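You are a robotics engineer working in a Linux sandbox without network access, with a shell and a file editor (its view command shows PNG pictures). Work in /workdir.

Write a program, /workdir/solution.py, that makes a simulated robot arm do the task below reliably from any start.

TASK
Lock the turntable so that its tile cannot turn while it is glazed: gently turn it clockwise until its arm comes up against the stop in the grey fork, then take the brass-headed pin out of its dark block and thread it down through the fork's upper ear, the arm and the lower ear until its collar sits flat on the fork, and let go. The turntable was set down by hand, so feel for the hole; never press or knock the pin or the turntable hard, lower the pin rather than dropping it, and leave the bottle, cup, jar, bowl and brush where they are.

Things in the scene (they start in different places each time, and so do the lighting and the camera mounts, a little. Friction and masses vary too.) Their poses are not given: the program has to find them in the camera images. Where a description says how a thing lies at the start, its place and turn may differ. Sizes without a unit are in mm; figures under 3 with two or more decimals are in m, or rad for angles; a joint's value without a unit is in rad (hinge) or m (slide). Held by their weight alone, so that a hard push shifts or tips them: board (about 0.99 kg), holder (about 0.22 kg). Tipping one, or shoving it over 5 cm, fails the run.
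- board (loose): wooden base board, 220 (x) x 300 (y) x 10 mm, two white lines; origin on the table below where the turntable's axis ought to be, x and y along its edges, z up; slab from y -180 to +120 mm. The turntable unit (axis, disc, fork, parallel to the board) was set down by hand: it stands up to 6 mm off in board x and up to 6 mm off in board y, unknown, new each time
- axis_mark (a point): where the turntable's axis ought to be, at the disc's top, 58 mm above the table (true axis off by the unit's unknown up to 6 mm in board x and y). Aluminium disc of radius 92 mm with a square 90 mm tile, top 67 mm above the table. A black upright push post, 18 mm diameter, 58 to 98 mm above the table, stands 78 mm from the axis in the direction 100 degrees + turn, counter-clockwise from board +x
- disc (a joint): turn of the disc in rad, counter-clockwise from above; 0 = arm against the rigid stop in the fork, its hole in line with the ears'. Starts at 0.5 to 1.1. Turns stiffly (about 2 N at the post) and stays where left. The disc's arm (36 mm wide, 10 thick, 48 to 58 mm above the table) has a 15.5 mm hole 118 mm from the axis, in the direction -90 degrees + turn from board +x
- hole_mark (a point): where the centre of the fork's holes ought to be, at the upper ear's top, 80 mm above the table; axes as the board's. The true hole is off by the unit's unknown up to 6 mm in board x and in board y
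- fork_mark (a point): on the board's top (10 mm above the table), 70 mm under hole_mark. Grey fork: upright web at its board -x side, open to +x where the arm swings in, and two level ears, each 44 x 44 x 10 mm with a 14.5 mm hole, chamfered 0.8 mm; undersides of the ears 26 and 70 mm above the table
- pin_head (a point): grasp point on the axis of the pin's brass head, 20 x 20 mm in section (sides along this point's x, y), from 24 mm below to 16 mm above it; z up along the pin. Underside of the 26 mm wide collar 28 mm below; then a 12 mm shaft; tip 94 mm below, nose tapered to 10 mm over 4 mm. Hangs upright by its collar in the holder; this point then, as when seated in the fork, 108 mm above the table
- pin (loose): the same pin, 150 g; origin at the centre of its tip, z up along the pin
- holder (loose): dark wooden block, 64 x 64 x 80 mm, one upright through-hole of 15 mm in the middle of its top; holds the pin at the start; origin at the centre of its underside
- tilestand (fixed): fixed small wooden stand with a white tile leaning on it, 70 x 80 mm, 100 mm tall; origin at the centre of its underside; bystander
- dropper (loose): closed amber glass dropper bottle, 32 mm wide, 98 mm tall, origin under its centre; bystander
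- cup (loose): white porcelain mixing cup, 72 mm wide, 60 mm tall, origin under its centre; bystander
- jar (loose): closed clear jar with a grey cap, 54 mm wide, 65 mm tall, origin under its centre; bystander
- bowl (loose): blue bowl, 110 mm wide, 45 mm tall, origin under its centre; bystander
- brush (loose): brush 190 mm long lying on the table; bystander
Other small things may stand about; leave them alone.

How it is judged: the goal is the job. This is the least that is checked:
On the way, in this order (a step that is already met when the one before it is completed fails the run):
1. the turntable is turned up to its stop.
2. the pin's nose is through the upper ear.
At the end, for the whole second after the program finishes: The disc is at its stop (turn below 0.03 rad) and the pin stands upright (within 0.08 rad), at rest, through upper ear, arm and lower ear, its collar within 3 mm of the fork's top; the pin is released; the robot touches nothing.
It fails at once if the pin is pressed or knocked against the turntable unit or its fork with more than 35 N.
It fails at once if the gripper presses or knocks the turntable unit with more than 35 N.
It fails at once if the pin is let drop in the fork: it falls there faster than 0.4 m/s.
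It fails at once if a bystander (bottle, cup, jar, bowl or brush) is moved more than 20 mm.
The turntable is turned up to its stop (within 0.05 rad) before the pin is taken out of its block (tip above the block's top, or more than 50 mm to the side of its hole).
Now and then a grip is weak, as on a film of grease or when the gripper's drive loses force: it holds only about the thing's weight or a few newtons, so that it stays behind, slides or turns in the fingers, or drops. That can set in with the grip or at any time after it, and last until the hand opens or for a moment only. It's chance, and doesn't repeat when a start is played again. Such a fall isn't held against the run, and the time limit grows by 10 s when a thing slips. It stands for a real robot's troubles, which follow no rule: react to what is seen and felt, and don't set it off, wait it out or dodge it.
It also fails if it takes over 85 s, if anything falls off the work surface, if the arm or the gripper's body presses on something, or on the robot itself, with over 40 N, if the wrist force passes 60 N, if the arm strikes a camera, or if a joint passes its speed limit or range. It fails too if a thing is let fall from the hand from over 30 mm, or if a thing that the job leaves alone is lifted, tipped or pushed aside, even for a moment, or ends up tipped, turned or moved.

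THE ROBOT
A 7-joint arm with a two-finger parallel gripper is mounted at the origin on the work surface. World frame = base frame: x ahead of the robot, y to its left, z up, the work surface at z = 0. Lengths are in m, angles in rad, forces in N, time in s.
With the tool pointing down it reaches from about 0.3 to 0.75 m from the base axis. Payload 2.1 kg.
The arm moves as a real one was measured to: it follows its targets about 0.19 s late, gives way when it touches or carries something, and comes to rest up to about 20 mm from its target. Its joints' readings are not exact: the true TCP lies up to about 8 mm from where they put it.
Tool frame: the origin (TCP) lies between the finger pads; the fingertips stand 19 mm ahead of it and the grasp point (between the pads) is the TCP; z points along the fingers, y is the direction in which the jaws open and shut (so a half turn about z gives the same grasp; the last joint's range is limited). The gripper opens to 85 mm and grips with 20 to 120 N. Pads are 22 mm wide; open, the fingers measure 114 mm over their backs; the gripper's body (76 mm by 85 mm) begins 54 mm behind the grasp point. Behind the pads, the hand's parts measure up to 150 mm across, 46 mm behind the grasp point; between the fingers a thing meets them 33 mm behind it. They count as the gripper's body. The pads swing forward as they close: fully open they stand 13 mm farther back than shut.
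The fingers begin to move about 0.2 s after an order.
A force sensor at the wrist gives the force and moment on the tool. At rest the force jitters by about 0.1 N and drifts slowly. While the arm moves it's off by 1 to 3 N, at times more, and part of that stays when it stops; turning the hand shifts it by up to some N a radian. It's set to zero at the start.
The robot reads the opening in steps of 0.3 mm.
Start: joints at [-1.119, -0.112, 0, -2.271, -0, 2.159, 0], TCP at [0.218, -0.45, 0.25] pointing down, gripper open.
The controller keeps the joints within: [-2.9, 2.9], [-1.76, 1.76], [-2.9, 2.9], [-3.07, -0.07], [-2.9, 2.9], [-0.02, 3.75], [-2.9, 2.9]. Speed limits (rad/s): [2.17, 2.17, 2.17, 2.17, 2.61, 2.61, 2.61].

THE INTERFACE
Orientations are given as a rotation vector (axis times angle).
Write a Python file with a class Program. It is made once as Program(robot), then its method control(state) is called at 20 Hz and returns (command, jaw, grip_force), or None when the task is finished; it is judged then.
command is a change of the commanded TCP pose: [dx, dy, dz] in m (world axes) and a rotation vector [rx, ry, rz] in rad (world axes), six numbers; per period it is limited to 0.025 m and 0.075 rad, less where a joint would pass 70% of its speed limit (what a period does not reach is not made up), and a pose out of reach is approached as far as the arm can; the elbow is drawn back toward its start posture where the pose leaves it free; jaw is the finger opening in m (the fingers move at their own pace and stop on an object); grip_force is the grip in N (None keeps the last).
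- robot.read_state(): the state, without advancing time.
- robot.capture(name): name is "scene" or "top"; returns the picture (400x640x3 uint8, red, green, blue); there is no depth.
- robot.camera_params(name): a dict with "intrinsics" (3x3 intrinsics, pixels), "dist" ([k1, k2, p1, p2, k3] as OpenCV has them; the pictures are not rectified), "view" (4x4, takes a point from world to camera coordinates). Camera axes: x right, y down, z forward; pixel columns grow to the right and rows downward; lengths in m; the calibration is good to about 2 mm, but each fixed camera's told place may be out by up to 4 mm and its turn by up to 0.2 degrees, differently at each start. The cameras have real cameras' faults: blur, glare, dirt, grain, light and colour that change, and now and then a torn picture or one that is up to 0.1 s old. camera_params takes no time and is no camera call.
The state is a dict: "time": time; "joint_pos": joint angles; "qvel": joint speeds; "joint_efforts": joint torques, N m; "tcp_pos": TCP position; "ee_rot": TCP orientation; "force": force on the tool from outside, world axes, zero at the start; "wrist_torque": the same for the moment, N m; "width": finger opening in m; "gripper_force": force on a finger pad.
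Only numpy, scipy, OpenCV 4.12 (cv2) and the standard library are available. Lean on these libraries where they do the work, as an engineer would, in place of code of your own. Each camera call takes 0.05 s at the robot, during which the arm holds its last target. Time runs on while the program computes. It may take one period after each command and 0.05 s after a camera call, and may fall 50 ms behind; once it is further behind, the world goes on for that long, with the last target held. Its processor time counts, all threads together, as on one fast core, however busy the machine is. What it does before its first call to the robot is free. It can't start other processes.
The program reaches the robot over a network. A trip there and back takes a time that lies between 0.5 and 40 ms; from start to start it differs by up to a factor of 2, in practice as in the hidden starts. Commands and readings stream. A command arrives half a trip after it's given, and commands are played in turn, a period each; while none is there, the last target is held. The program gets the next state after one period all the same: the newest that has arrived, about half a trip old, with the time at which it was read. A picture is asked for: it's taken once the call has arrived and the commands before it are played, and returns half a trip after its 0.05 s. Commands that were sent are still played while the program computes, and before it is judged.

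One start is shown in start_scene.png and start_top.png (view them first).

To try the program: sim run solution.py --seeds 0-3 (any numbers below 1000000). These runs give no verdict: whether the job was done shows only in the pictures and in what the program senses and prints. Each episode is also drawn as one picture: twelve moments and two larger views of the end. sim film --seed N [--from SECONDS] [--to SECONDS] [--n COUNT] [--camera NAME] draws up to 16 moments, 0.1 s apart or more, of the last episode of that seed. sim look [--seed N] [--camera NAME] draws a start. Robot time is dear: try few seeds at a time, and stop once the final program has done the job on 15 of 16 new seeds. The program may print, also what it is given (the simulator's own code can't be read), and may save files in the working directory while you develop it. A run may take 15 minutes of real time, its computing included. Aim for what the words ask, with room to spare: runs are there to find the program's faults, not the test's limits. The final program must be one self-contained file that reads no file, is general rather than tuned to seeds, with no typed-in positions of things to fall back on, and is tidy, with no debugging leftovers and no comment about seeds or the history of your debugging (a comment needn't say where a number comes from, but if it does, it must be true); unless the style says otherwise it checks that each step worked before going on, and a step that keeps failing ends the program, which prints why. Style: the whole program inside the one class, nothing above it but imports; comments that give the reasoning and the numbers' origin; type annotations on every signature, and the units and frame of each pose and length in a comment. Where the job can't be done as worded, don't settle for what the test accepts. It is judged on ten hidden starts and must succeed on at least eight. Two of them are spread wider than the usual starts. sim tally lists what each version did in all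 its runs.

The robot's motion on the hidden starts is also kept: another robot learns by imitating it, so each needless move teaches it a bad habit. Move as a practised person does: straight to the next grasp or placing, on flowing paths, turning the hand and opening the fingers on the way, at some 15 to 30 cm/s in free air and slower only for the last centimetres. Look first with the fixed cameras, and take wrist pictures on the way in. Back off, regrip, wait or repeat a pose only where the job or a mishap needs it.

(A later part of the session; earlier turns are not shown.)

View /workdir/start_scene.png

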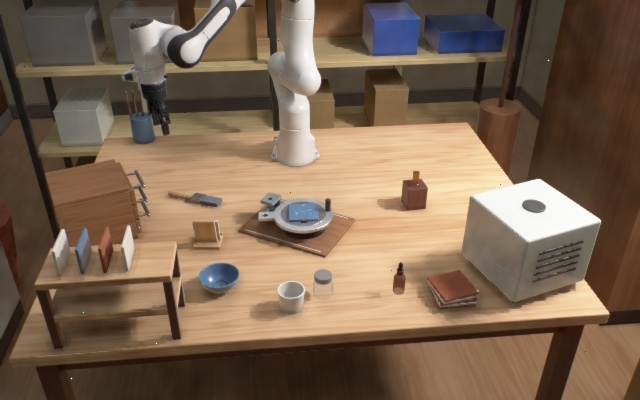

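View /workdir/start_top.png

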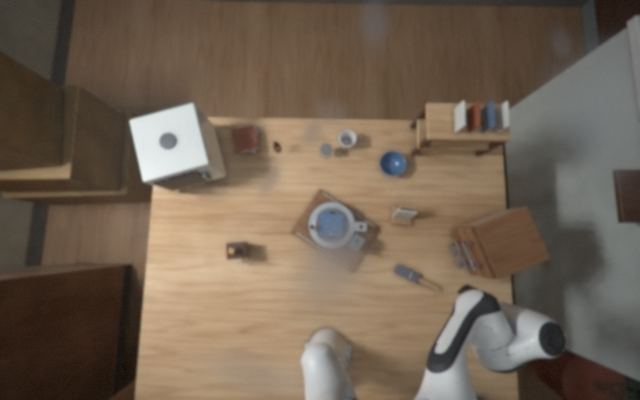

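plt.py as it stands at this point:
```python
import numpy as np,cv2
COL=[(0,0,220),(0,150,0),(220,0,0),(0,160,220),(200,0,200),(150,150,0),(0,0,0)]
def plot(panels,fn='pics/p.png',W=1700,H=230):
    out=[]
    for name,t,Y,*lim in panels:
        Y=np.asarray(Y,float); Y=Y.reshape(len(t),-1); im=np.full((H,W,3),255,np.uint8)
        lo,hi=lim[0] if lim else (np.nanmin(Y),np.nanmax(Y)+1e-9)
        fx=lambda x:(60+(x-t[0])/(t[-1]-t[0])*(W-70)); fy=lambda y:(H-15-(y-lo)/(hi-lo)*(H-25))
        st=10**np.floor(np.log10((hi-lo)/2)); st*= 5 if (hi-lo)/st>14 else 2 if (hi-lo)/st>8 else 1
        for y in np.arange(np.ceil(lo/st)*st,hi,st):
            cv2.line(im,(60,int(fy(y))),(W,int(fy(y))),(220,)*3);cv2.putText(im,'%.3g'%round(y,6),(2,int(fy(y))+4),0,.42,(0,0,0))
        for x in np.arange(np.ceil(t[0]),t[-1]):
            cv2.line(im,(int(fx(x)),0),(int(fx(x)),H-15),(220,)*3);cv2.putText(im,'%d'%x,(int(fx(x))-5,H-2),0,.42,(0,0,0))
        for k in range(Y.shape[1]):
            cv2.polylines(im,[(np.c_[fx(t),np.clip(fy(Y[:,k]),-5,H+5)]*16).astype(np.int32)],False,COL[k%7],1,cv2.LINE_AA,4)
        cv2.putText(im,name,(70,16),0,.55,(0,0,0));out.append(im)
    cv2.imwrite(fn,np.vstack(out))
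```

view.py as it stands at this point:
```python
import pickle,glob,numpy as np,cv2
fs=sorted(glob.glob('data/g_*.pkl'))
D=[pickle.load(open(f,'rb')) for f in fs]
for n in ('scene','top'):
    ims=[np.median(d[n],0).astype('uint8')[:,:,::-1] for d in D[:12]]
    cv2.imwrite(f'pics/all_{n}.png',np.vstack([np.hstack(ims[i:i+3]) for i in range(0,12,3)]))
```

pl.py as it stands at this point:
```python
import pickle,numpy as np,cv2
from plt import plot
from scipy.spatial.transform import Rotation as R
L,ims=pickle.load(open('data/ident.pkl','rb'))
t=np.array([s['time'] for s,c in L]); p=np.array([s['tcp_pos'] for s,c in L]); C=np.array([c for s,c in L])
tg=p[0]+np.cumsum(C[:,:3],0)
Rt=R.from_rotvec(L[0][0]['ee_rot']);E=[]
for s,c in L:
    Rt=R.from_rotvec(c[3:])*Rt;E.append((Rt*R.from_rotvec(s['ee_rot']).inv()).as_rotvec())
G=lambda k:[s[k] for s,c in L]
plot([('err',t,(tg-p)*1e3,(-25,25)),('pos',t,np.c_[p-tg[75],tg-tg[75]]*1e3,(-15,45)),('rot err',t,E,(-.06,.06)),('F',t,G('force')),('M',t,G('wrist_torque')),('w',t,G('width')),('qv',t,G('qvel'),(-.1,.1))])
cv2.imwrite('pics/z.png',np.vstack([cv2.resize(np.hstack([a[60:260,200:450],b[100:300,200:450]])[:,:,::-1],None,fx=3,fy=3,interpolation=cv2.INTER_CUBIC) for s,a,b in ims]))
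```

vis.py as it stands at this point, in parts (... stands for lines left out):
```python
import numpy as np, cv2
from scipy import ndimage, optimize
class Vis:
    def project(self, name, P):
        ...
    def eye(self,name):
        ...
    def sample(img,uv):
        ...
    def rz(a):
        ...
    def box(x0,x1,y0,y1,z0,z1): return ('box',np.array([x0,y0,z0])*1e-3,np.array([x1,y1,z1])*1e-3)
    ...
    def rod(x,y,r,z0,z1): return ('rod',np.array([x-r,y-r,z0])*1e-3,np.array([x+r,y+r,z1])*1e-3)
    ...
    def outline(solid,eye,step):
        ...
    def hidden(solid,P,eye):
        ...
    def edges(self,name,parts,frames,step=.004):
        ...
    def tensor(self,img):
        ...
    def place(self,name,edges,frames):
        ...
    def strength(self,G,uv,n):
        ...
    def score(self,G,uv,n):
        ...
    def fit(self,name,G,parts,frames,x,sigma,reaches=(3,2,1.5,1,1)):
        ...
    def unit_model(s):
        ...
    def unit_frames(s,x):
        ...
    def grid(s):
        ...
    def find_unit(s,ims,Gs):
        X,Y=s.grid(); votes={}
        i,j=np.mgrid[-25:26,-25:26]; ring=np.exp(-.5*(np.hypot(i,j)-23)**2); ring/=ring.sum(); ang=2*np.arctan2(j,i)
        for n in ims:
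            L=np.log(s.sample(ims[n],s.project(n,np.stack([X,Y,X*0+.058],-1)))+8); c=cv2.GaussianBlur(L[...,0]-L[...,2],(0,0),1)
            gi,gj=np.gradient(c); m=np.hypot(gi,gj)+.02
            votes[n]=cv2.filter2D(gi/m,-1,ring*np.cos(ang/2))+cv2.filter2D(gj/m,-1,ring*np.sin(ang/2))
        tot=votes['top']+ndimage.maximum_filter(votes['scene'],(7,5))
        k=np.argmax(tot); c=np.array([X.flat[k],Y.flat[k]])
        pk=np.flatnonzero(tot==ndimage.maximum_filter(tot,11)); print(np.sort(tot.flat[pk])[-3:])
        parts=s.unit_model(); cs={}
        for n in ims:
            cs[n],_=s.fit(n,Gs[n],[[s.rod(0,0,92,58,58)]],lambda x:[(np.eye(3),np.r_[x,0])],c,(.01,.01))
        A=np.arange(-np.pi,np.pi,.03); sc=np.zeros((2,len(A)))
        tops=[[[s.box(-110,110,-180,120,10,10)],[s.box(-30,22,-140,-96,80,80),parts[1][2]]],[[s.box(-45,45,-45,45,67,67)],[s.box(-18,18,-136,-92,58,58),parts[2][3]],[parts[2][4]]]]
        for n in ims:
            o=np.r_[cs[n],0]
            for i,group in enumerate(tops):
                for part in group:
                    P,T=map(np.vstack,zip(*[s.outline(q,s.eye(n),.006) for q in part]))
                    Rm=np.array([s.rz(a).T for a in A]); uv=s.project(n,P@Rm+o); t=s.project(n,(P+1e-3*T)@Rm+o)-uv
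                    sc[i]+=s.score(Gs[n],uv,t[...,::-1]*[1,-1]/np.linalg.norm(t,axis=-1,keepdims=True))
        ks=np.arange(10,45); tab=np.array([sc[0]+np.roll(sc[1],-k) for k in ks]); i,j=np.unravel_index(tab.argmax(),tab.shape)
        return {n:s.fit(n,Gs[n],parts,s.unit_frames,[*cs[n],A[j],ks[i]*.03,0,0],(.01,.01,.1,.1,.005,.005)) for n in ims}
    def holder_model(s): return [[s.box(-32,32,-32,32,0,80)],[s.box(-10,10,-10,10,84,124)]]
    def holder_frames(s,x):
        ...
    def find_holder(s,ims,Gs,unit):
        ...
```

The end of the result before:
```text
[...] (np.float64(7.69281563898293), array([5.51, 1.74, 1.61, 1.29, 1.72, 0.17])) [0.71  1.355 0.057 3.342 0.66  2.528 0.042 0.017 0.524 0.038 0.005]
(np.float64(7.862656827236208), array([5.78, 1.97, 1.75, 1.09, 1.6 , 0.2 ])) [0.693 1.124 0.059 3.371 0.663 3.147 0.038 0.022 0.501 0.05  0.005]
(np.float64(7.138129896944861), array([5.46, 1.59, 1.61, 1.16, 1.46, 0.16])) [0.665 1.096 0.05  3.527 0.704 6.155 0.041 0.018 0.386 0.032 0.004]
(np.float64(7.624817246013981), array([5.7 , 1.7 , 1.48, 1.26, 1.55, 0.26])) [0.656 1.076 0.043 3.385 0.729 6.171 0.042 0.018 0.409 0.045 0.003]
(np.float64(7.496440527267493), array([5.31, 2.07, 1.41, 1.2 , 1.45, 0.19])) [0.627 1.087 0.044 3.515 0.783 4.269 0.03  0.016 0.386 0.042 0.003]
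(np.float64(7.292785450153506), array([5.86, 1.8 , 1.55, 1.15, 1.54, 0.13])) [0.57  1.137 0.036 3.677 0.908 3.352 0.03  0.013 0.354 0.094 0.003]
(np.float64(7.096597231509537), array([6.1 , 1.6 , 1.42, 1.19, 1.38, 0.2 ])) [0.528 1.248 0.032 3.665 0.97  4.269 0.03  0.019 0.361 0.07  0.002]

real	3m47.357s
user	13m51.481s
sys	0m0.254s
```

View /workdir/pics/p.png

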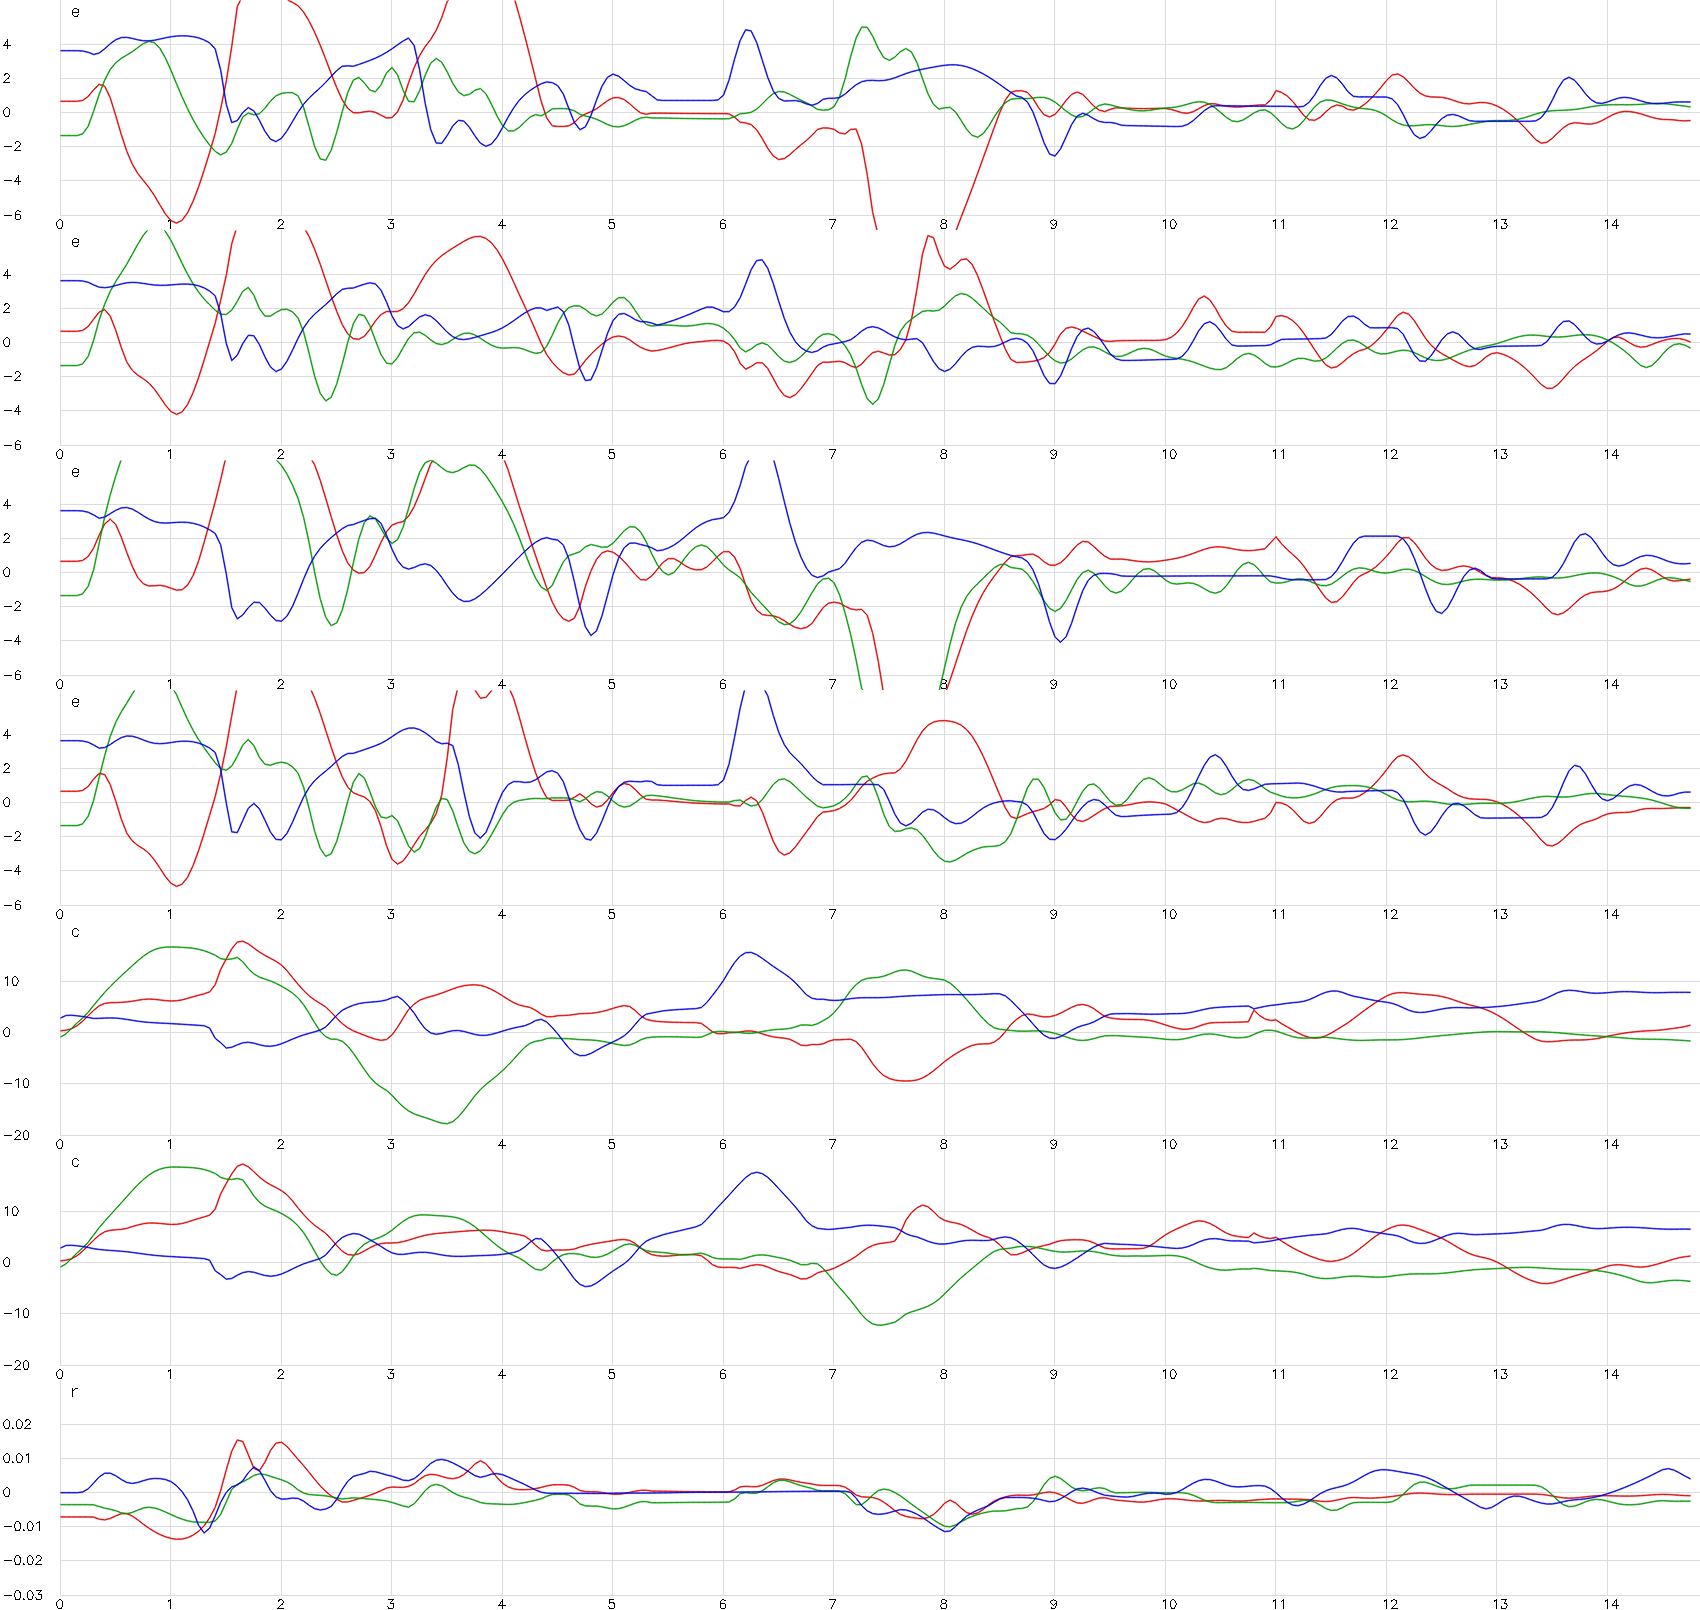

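```bash
cd /workdir; cat > t5.py <<'E'
import pickle,glob,numpy as np,cv2
from vis import Vis
from scipy.spatial.transform import Rotation as R
np.set_printoptions(precision=4,suppress=True,linewidth=200)
d=pickle.load(open(sorted(glob.glob('data/g_*.pkl'))[7],'rb'))
L,ims=pickle.load(open('data/ident.pkl','rb'))
v=Vis(); v.cams={n:d[n+'_p'] for n in ('scene','top')};n='scene';rows=[]
for s,a,b in ims:
    im=a.astype(np.float32);G=v.tensor(im);w=s['width']*500;tip=19-13*(w/42.5)**2.3
    parts=[[v.box(-11,11,w,w+7.5,tip-36,tip),v.box(-11,11,-w-7.5,-w,tip-36,tip)]];Rm=R.from_rotvec(s['ee_rot']).as_matrix()
    fr=lambda x:[(Rm,s['tcp_pos']+[0,x[0],x[1]])]
    x,sc=v.fit(n,G,parts,fr,[0,0],[.01,.01]);print(x,sc)
    uv,_=v.place(n,v.edges(n,parts,fr(x),.002),fr(x));c=np.round(v.project(n,s['tcp_pos'])).astype(int)-[25,30]
    a=cv2.resize((255*(im[c[1]:c[1]+45,c[0]:c[0]+50,::-1]/255)**.6).astype('uint8'),None,fx=12,fy=12,interpolation=cv2.INTER_CUBIC);b=a.copy()
    for p in (uv-c+.5)*12-.5: cv2.circle(b,tuple(np.round(p).astype(int)),1,(0,255,0),-1)
    rows.append(np.vstack([a,b]))
cv2.imwrite('pics/z.png',np.hstack(rows))
def back(n,uv,z):
    c=v.cams[n];r=c['view'][:3,:3].T@np.linalg.inv(c['intrinsics'])@[*uv,1];e=v.eye(n);return e+r*(z-e[2])/r[2]
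for uv in [(1160-640,1093-800),(1105-640,1049-800),(1235-640,1058-800)]: print(back(n,uv,0))
for z in (.2,.25): print([back('top',uv,z) for uv in [(860-640,965-800),(795-640,982-800),(843-640,902-800)]],back('scene',(1109-640,985-800),z))
E
python3 t5.py
```

View /workdir/pics/z.png

```text
[0.0026 0.0069] 0.3531458609355908
[-0.0019  0.0053] 0.16458336609079244
[0.0002 0.0065] 0.3477913051384666
[0.9004 0.5058 0.    ]
[0.6886 0.4322 0.    ]
[0.7929 0.7734 0.    ]
[array([0.6638, 0.4189, 0.2   ]), array([0.5947, 0.651 , 0.2   ]), array([0.9039, 0.5002, 0.2   ])] [0.6656 0.4303 0.2   ]
[array([0.6508, 0.4003, 0.25  ]), array([0.5851, 0.6211, 0.25  ]), array([0.8793, 0.4776, 0.25  ])] [0.7478 0.395  0.25  ]
```

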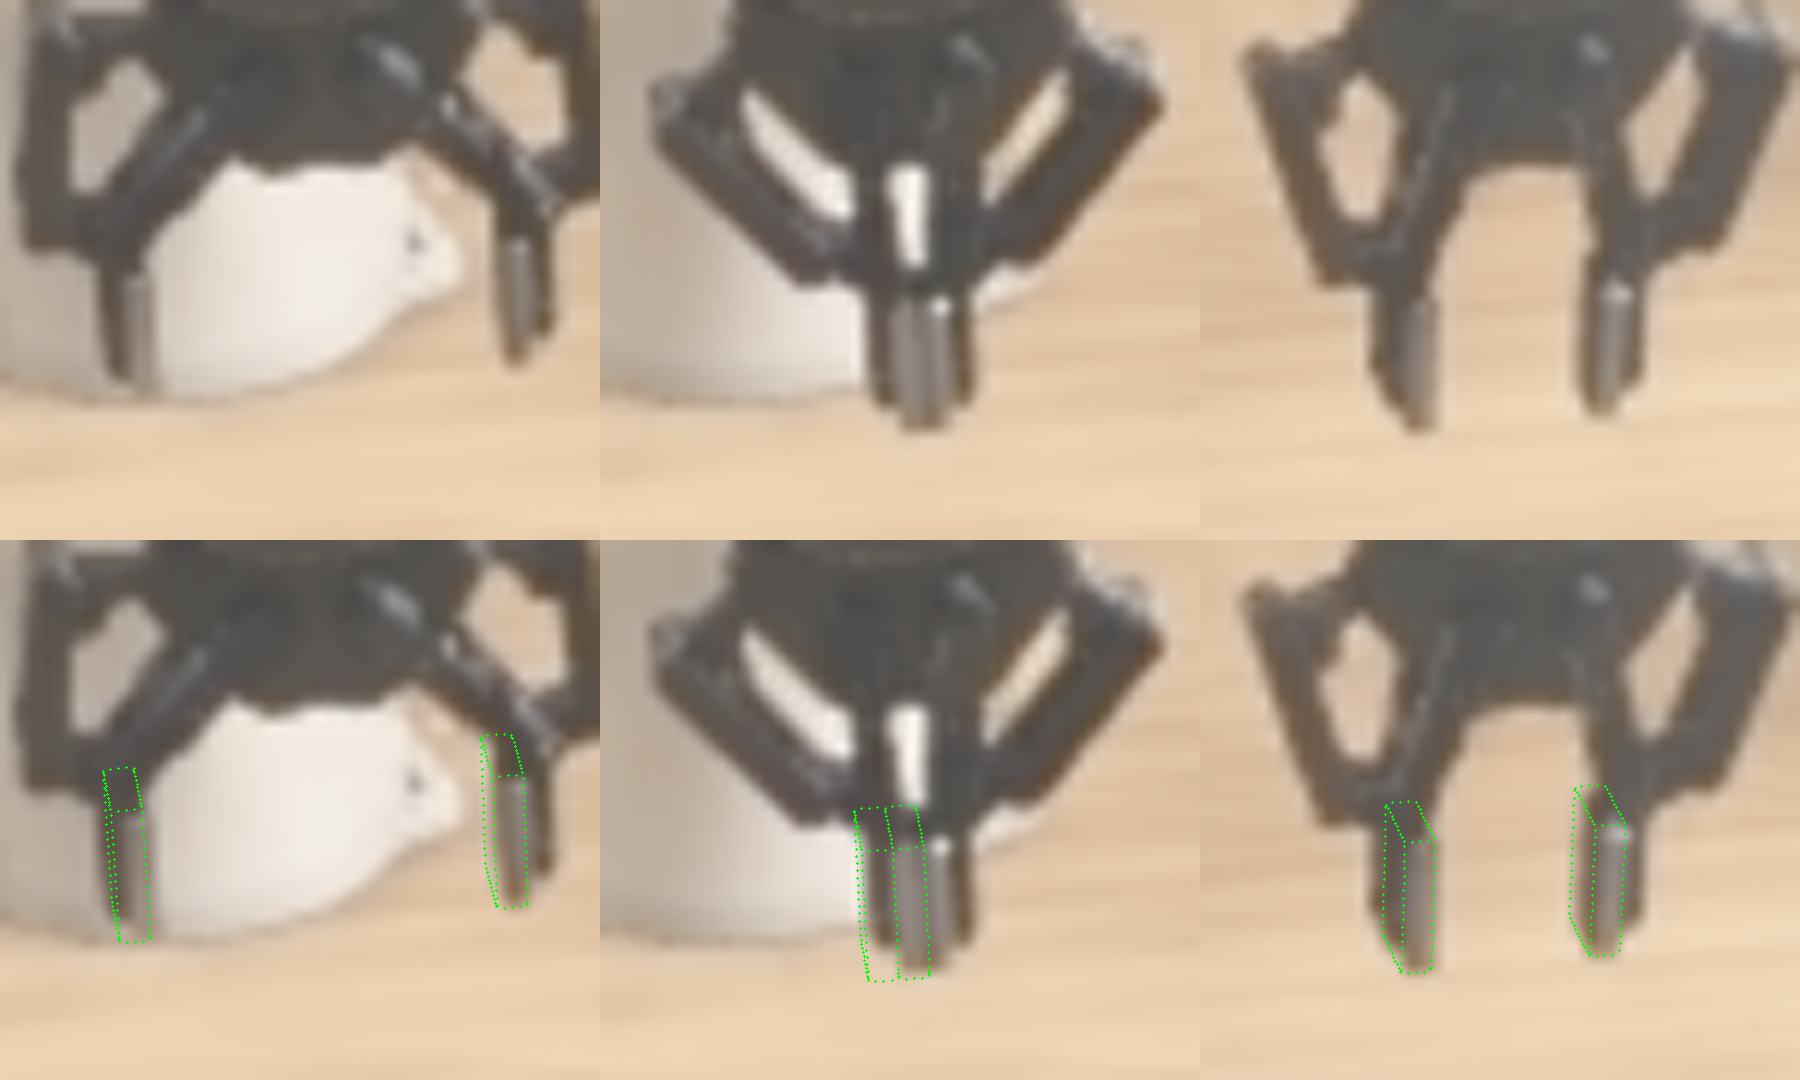

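```bash
cd /workdir; cat > v0.py <<'E'
from scipy.spatial.transform import Rotation
class Program(Vis):
    def __init__(s,robot):
        s.robot=robot; s.cams={n:robot.camera_params(n) for n in ('scene','top')}
        s.state=st=robot.read_state(); s.pos=st['tcp_pos'].copy(); s.rot=Rotation.from_rotvec(st['ee_rot'])
        s.sent=(s.pos.copy(),s.rot); s.trail=[(st['time'],s.pos.copy(),s.rot)]; s.strokes=[]; s.I=np.zeros(6); s.F=np.zeros(6)
        s.jaw=.085; s.job=s.run(); s.log=[]; s.pics=[]; s.notes={}
    def control(s,st):
        s.state=st
        c=next(s.job,None)
        if c is None:
            import pickle,time; pickle.dump(dict(log=s.log,pics=s.pics,cams=s.cams,notes=s.notes),open('/workdir/data/r_%d.pkl'%time.time_ns(),'wb')); return None
        return c,s.jaw,50.
    def jac(s,q):
        T=np.eye(4);Z=[];O=[]
        for a,d,al,t in zip([0,0,0,.0825,-.0825,0,.088],[.333,0,.316,0,.384,0,0],np.array([0,-1,1,1,-1,1,1])*np.pi/2,q):
            c,n,ca,sa=np.cos(t),np.sin(t),np.cos(al),np.sin(al)
            T=T@np.array([[c,-n,0,a],[n*ca,c*ca,-sa,-d*sa],[n*sa,c*sa,ca,d*ca],[0,0,0,1]]);Z.append(T[:3,2]);O.append(T[:3,3])
        Z=np.array(Z);O=np.array(O)
        return [np.vstack([np.cross(Z,O[-1]+l*Z[-1]-O).T,Z.T]) for l in (.2614,.1)]
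    def tick(s,extra=np.zeros(6)):
        st=s.state; d=extra+sum((k.pop(0) for k in s.strokes),np.zeros(6)); s.strokes=[k for k in s.strokes if k]
        s.pos=s.pos+d[:3]; s.rot=Rotation.from_rotvec(d[3:])*s.rot; v=d/.05
        s.trail=s.trail[-7:]+[(st['time'],s.pos,s.rot)]
        u=np.interp(st['time']-.18,[t for t,_,_ in s.trail],np.arange(len(s.trail))); i=min(int(u),len(s.trail)-2); u-=i
        now=Rotation.from_rotvec(st['ee_rot']).inv()
        e=sum(w*np.r_[p-st['tcp_pos'],(r*now).as_rotvec()] for w,(_,p,r) in zip((1-u,u),s.trail[i:i+2]))
        lim=np.repeat([.003,.015],3); s.I+=1.3*.05*np.clip(e,-lim,lim)/(1+(np.linalg.norm(v[:3])/.07)**2)
        J,Jw=s.jac(st['joint_pos']); K=np.diag([40,30,50,25,35,25,10.])+Jw.T@np.diag([217]*3+[4.3]*3)@Jw
        qd=np.linalg.pinv(J)@(v+3.5*e)
        s.F+=.36*(.85*J@np.linalg.solve(K,np.array([.6,.72,.48,.63,.56,.58,.23])*np.tanh(qd/.03))-s.F)
        o=.5*e+s.I+.035*v+s.F; p=s.pos+o[:3]; r=Rotation.from_rotvec(o[3:])*s.rot
        c=np.r_[p-s.sent[0],(r*s.sent[1].inv()).as_rotvec()]; s.sent=(p,r); s.log.append((st,s.pos,e,o))
        yield c
    def stroke(s,d,T,delay=0):
        n=max(int(round(T*20)),2); t=(np.arange(n)+.5)/n; ramp=min(.5,.55/T)
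        w=np.sin(np.pi/2*np.minimum(np.minimum(t,1-t)/ramp,1))**2
        s.strokes.append(list(np.outer(np.r_[np.zeros(int(round(delay*20))),w/w.sum()],np.r_[d,np.zeros(6-len(d))])))
    def wait(s,T=None):
        for _ in range(int(round(T*20)) if T is not None else max(map(len,s.strokes),default=0)): yield from s.tick()
    def down(s,yaw): return Rotation.from_rotvec([0,0,yaw])*Rotation.from_rotvec([np.pi,0,0])
    def travel(s,goal,rot,top,up,dn):
        d=goal-s.pos; turn=(rot*s.rot.inv()).as_rotvec(); T=max(np.linalg.norm(d[:2])/.28+.55,np.linalg.norm(turn)/1.2+.55,1.)
        s.stroke([0,0,top-s.pos[2]],up[0]); s.stroke(np.r_[d[:2],0,turn],T,up[1]); s.stroke([0,0,goal[2]-top],dn[0],up[1]+T-dn[1])
        yield from s.wait(up[1]+T)
    def pic(s,tag):
        a=s.robot.read_state(); im=s.robot.capture('scene'); s.pics.append((tag,a,s.robot.read_state(),im))
    def run(s):
        raw={n:[s.robot.capture(n) for _ in range(3)] for n in s.cams}; s.notes['raw']=raw
        ims={n:np.median(raw[n],0).astype(np.float32) for n in raw}; Gs={n:s.tensor(ims[n]) for n in ims}
        u=s.find_unit(ims,Gs); h=max(s.find_holder(ims,Gs,u),key=lambda q:q[1]['scene'][1]+q[1]['top'][1])[1]; s.notes.update(u=u,h=h)
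        U=u['scene'][0]; H=h['scene'][0]; off=np.r_[(u['top'][0][:2]-U[:2])*[.8,.5],0]; print(U,H,off)
        ax=np.r_[U[:2],0]+off; a0=U[2]+np.radians(100); a=a0+U[3]
        on=lambda a:ax+[.078*np.cos(a),.078*np.sin(a),.094]
        s.jaw=.046
        yield from s.travel(on(a),s.down(a-np.pi),.17,(2,0),(1.3,.6)); s.pic('post'); yield from s.wait()
        end=a0-.014/.078; sp=0; s.notes['t_push']=s.state['time']; hist=[]
        while a>end-.2:
            sp=min(sp+.01,.07,max(.014,2.5*(.078*(a-end)-.010))); da=-sp*.05/.078
            yield from s.tick(np.r_[on(a+da)-on(a),0,0,da if a>a0 else 0]); a+=da
            t=np.array([np.sin(a0),-np.cos(a0),0]); hist.append(-s.state['force']@np.array([np.sin(a),-np.cos(a),0]))
            if a<end+.18 and np.mean(hist[-2:])>np.median(hist[-20:-3])+2.: break
        st=s.state; y=Rotation.from_rotvec(st['ee_rot']).as_matrix()[:,1]; y*=np.sign(y@t)
        err=(st['tcp_pos']-y*(st['width']/2-.009)-on(a0))@y; print('stop',st['time'],(a-end)*78,err,np.round(hist,1)); s.pic('stop'); off=off+y*err
        s.stroke(-t*.008,.4); yield from s.wait(.1)
        pin=np.r_[H[:2],.112]+off; yaw=(H[3]+np.pi/4)%(np.pi/2)-np.pi/4
        yield from s.travel(pin,s.down(yaw),.18,(.9,.45),(1.4,.35)); s.pic('pre'); yield from s.wait(.3); s.pic('pre2'); yield from s.wait(); yield from s.wait(.2); s.pic('at')
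        s.jaw=0; yield from s.wait(.7); s.pic('grasp'); print('w',s.state['width'],s.state['tcp_pos']-pin)
        hole=np.r_[U[:2],0]+s.rz(U[2])@[0,-.118,0]+off; zt=s.state['tcp_pos'][2]+.066; s.notes.update(hole=hole,zt=zt,pin=pin)
        yield from s.travel(hole+[0,0,zt+.008],s.rot,zt+.05,(1.3,.9),(1.2,.4)); s.pic('hov'); yield from s.wait(); yield from s.wait(.3); s.pic('hov2')
        f0=np.mean([l[0]['force'] for l in s.log[-5:]],0); th=0; c=s.pos.copy(); touched=False
        for i in range(400):
            f=s.state['force']-f0; depth=zt-s.state['tcp_pos'][2]; d=np.zeros(6)
            d[2]=-np.clip((3.5-f[2])*.004,-.02,.015)*.05*(1 if depth<.006 or depth>.058 else 2.5)
            if depth<.004 and f[2]>2 and not touched: touched=True; s.pic('touch'); print('touch',depth,s.state['time'])
            if depth<.004 and touched:
                r=th*.004/6.28; th+=.0004/max(r,.002); r=th*.004/6.28; d[:2]=c[:2]+[r*np.cos(th),r*np.sin(th)]-s.pos[:2]
            if depth>=.004: d[:2]=np.clip(f[:2]-np.clip(f[:2],-.6,.6),-4,4)*.002*.05
            if depth>.06 and f[2]>3 or np.linalg.norm(f)>15: break
            yield from s.tick(d)
        print('seat',depth,s.state['time'],s.state['tcp_pos']-hole); s.pic('seat')
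        s.jaw=.046; yield from s.wait(.5); s.stroke([0,0,.07],.9); yield from s.wait(); yield from s.wait(.3); s.pic('end')
E
cat vis.py v0.py | grep -v "np.sort(tot" > dev.py; sim run dev.py --seeds 7; sim run dev.py --seeds 4
cat > pr.py <<'E'
import pickle,glob,sys,numpy as np,cv2
from plt import plot
from vis import Vis
d=pickle.load(open(sorted(glob.glob('data/r_*.pkl'))[int(sys.argv[1])],'rb'));L=d['log']
t0,t1=(float(sys.argv[2]),float(sys.argv[3])) if len(sys.argv)>2 else (0,99)
L=[l for l in L if t0<=l[0]['time']<=t1]
t=np.array([l[0]['time'] for l in L]);G=lambda k:np.array([l[0][k] for l in L]);p=G('tcp_pos')
plot([('z',t,p[:,2]*1e3),('speed',t,np.linalg.norm(np.gradient(p,t,axis=0),axis=1)),('e',t,[l[2][:3]*1e3 for l in L],(-8,8)),('o',t,[l[3][:3]*1e3 for l in L],(-20,20)),('F',t,G('force'),(-8,8)),('er',t,[l[2][3:] for l in L],(-.03,.03)),('w',t,G('width')*1e3)],H=190)
v=Vis();v.cams=d['cams'];T=[]
for tag,a,b,im in d['pics']:
    c=np.round(v.project('scene',b['tcp_pos']-[0,0,.04])).astype(int)-[28,35]
    a=cv2.resize(im[c[1]:c[1]+70,c[0]:c[0]+56,::-1],None,fx=6,fy=6,interpolation=cv2.INTER_CUBIC);cv2.putText(a,'%s %.1f'%(tag,b['time']),(4,20),0,.7,(0,255,0),2);T.append(a)
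T+=[T[0]*0]*(-len(T)%5)
cv2.imwrite('pics/z.png',np.vstack([np.hstack(T[i:i+5]) for i in range(0,len(T),5)]))
E
python3 pr.py -2
```

View /workdir/pics/p.png

View /workdir/pics/z.png

```text
seed 7: ran (39.85 s, 0.22 s of it while the program computed)
  peaks (forces smoothed over 0.04 s; joint_speed as a share of its limit): {'wrist_N': 7.45, 'joint_speed': 0.53}
  printed:
    [ 0.55671859  0.18639546 -0.14972656  0.50313962 -0.00080546  0.00577703] [ 0.54721397 -0.22412858  0.02919643 -0.09248738] [ 0.00229168 -0.0024002   0.        ]
    stop 7.8 -15.614535328064818 0.00927308395884712 [ 0.1 -0.   0.2  0.6  0.7  1.   0.3 -0.   0.3  0.1 -0.2 -0.1 -1.   4.1
      2.1  2.   2.1  2.3  2.6  2.2  2.4  2.   2.6  3.   2.9  2.8  3.4  2.8
      2.8  3.2  3.   3.1  3.5  3.8  3.4  3.2  3.2  3.5  3.4  2.9  2.7  3.1
      3.3  3.2  2.9  3.1  3.4  3.2  3.7  3.3  3.3  3.1  3.1  2.7  2.6  2.9
      2.9  3.1  4.   4.1  4.2  4.8  5.3  5.9]
    w 0.019239999999999997 [-0.00523949 -0.00047763 -0.00046521]
    touch 0.0006348236057065193 17.4
    seat 0.004385564664546898 36.7167 [-0.00271834  0.00950841  0.17315895]
seed 7 drawn, picture: /workdir/pics/film_16_7.png
1 run
seed 4: ran (28.93 s, 0.25 s of it while the program computed)
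  peaks (forces smoothed over 0.04 s; joint_speed as a share of its limit): {'wrist_N': 8.55, 'joint_speed': 0.61}
  printed:
    [ 0.55161728 -0.04044435 -0.68821697  1.0068565  -0.00215561 -0.00449257] [ 0.5382494  -0.38222729  0.32330102  0.38356368] [0.00318393 0.00103677 0.        ]
    stop 7.5583 -13.355432490560506 0.00777016911457635 [-0.1  0.3  0.2  0.8  0.1  0.2  0.6  0.2  0.6  0.4 -0.7  0.1 -0.5  0.7
      2.6  2.9  3.   3.1  3.8  4.9  4.6  5.   4.   4.2  3.5  2.9  4.4  4.9
      4.2  3.9  3.8  3.5  3.3  4.   3.5  3.6  4.   4.   4.2  4.3  4.1  4.
      4.2  3.9  4.   4.   3.8  4.1  3.2  3.8  3.8  3.7  3.8  3.6  3.6  3.9
      4.2  3.7  3.3  3.   2.9  3.2  3.4  3.1  3.1  3.4  2.8  5.2  4.5  5.
      5.3  5.9]
    w 0.019239999999999997 [-0.00428713  0.00165666 -0.00089405]
    touch -0.004666789459124687 17.125
    seat 0.061077215678140076 25.7917 [ 0.00398308 -0.0030626   0.11602874]
seed 4 drawn, picture: /workdir/pics/film_17_4.png
1 run
```

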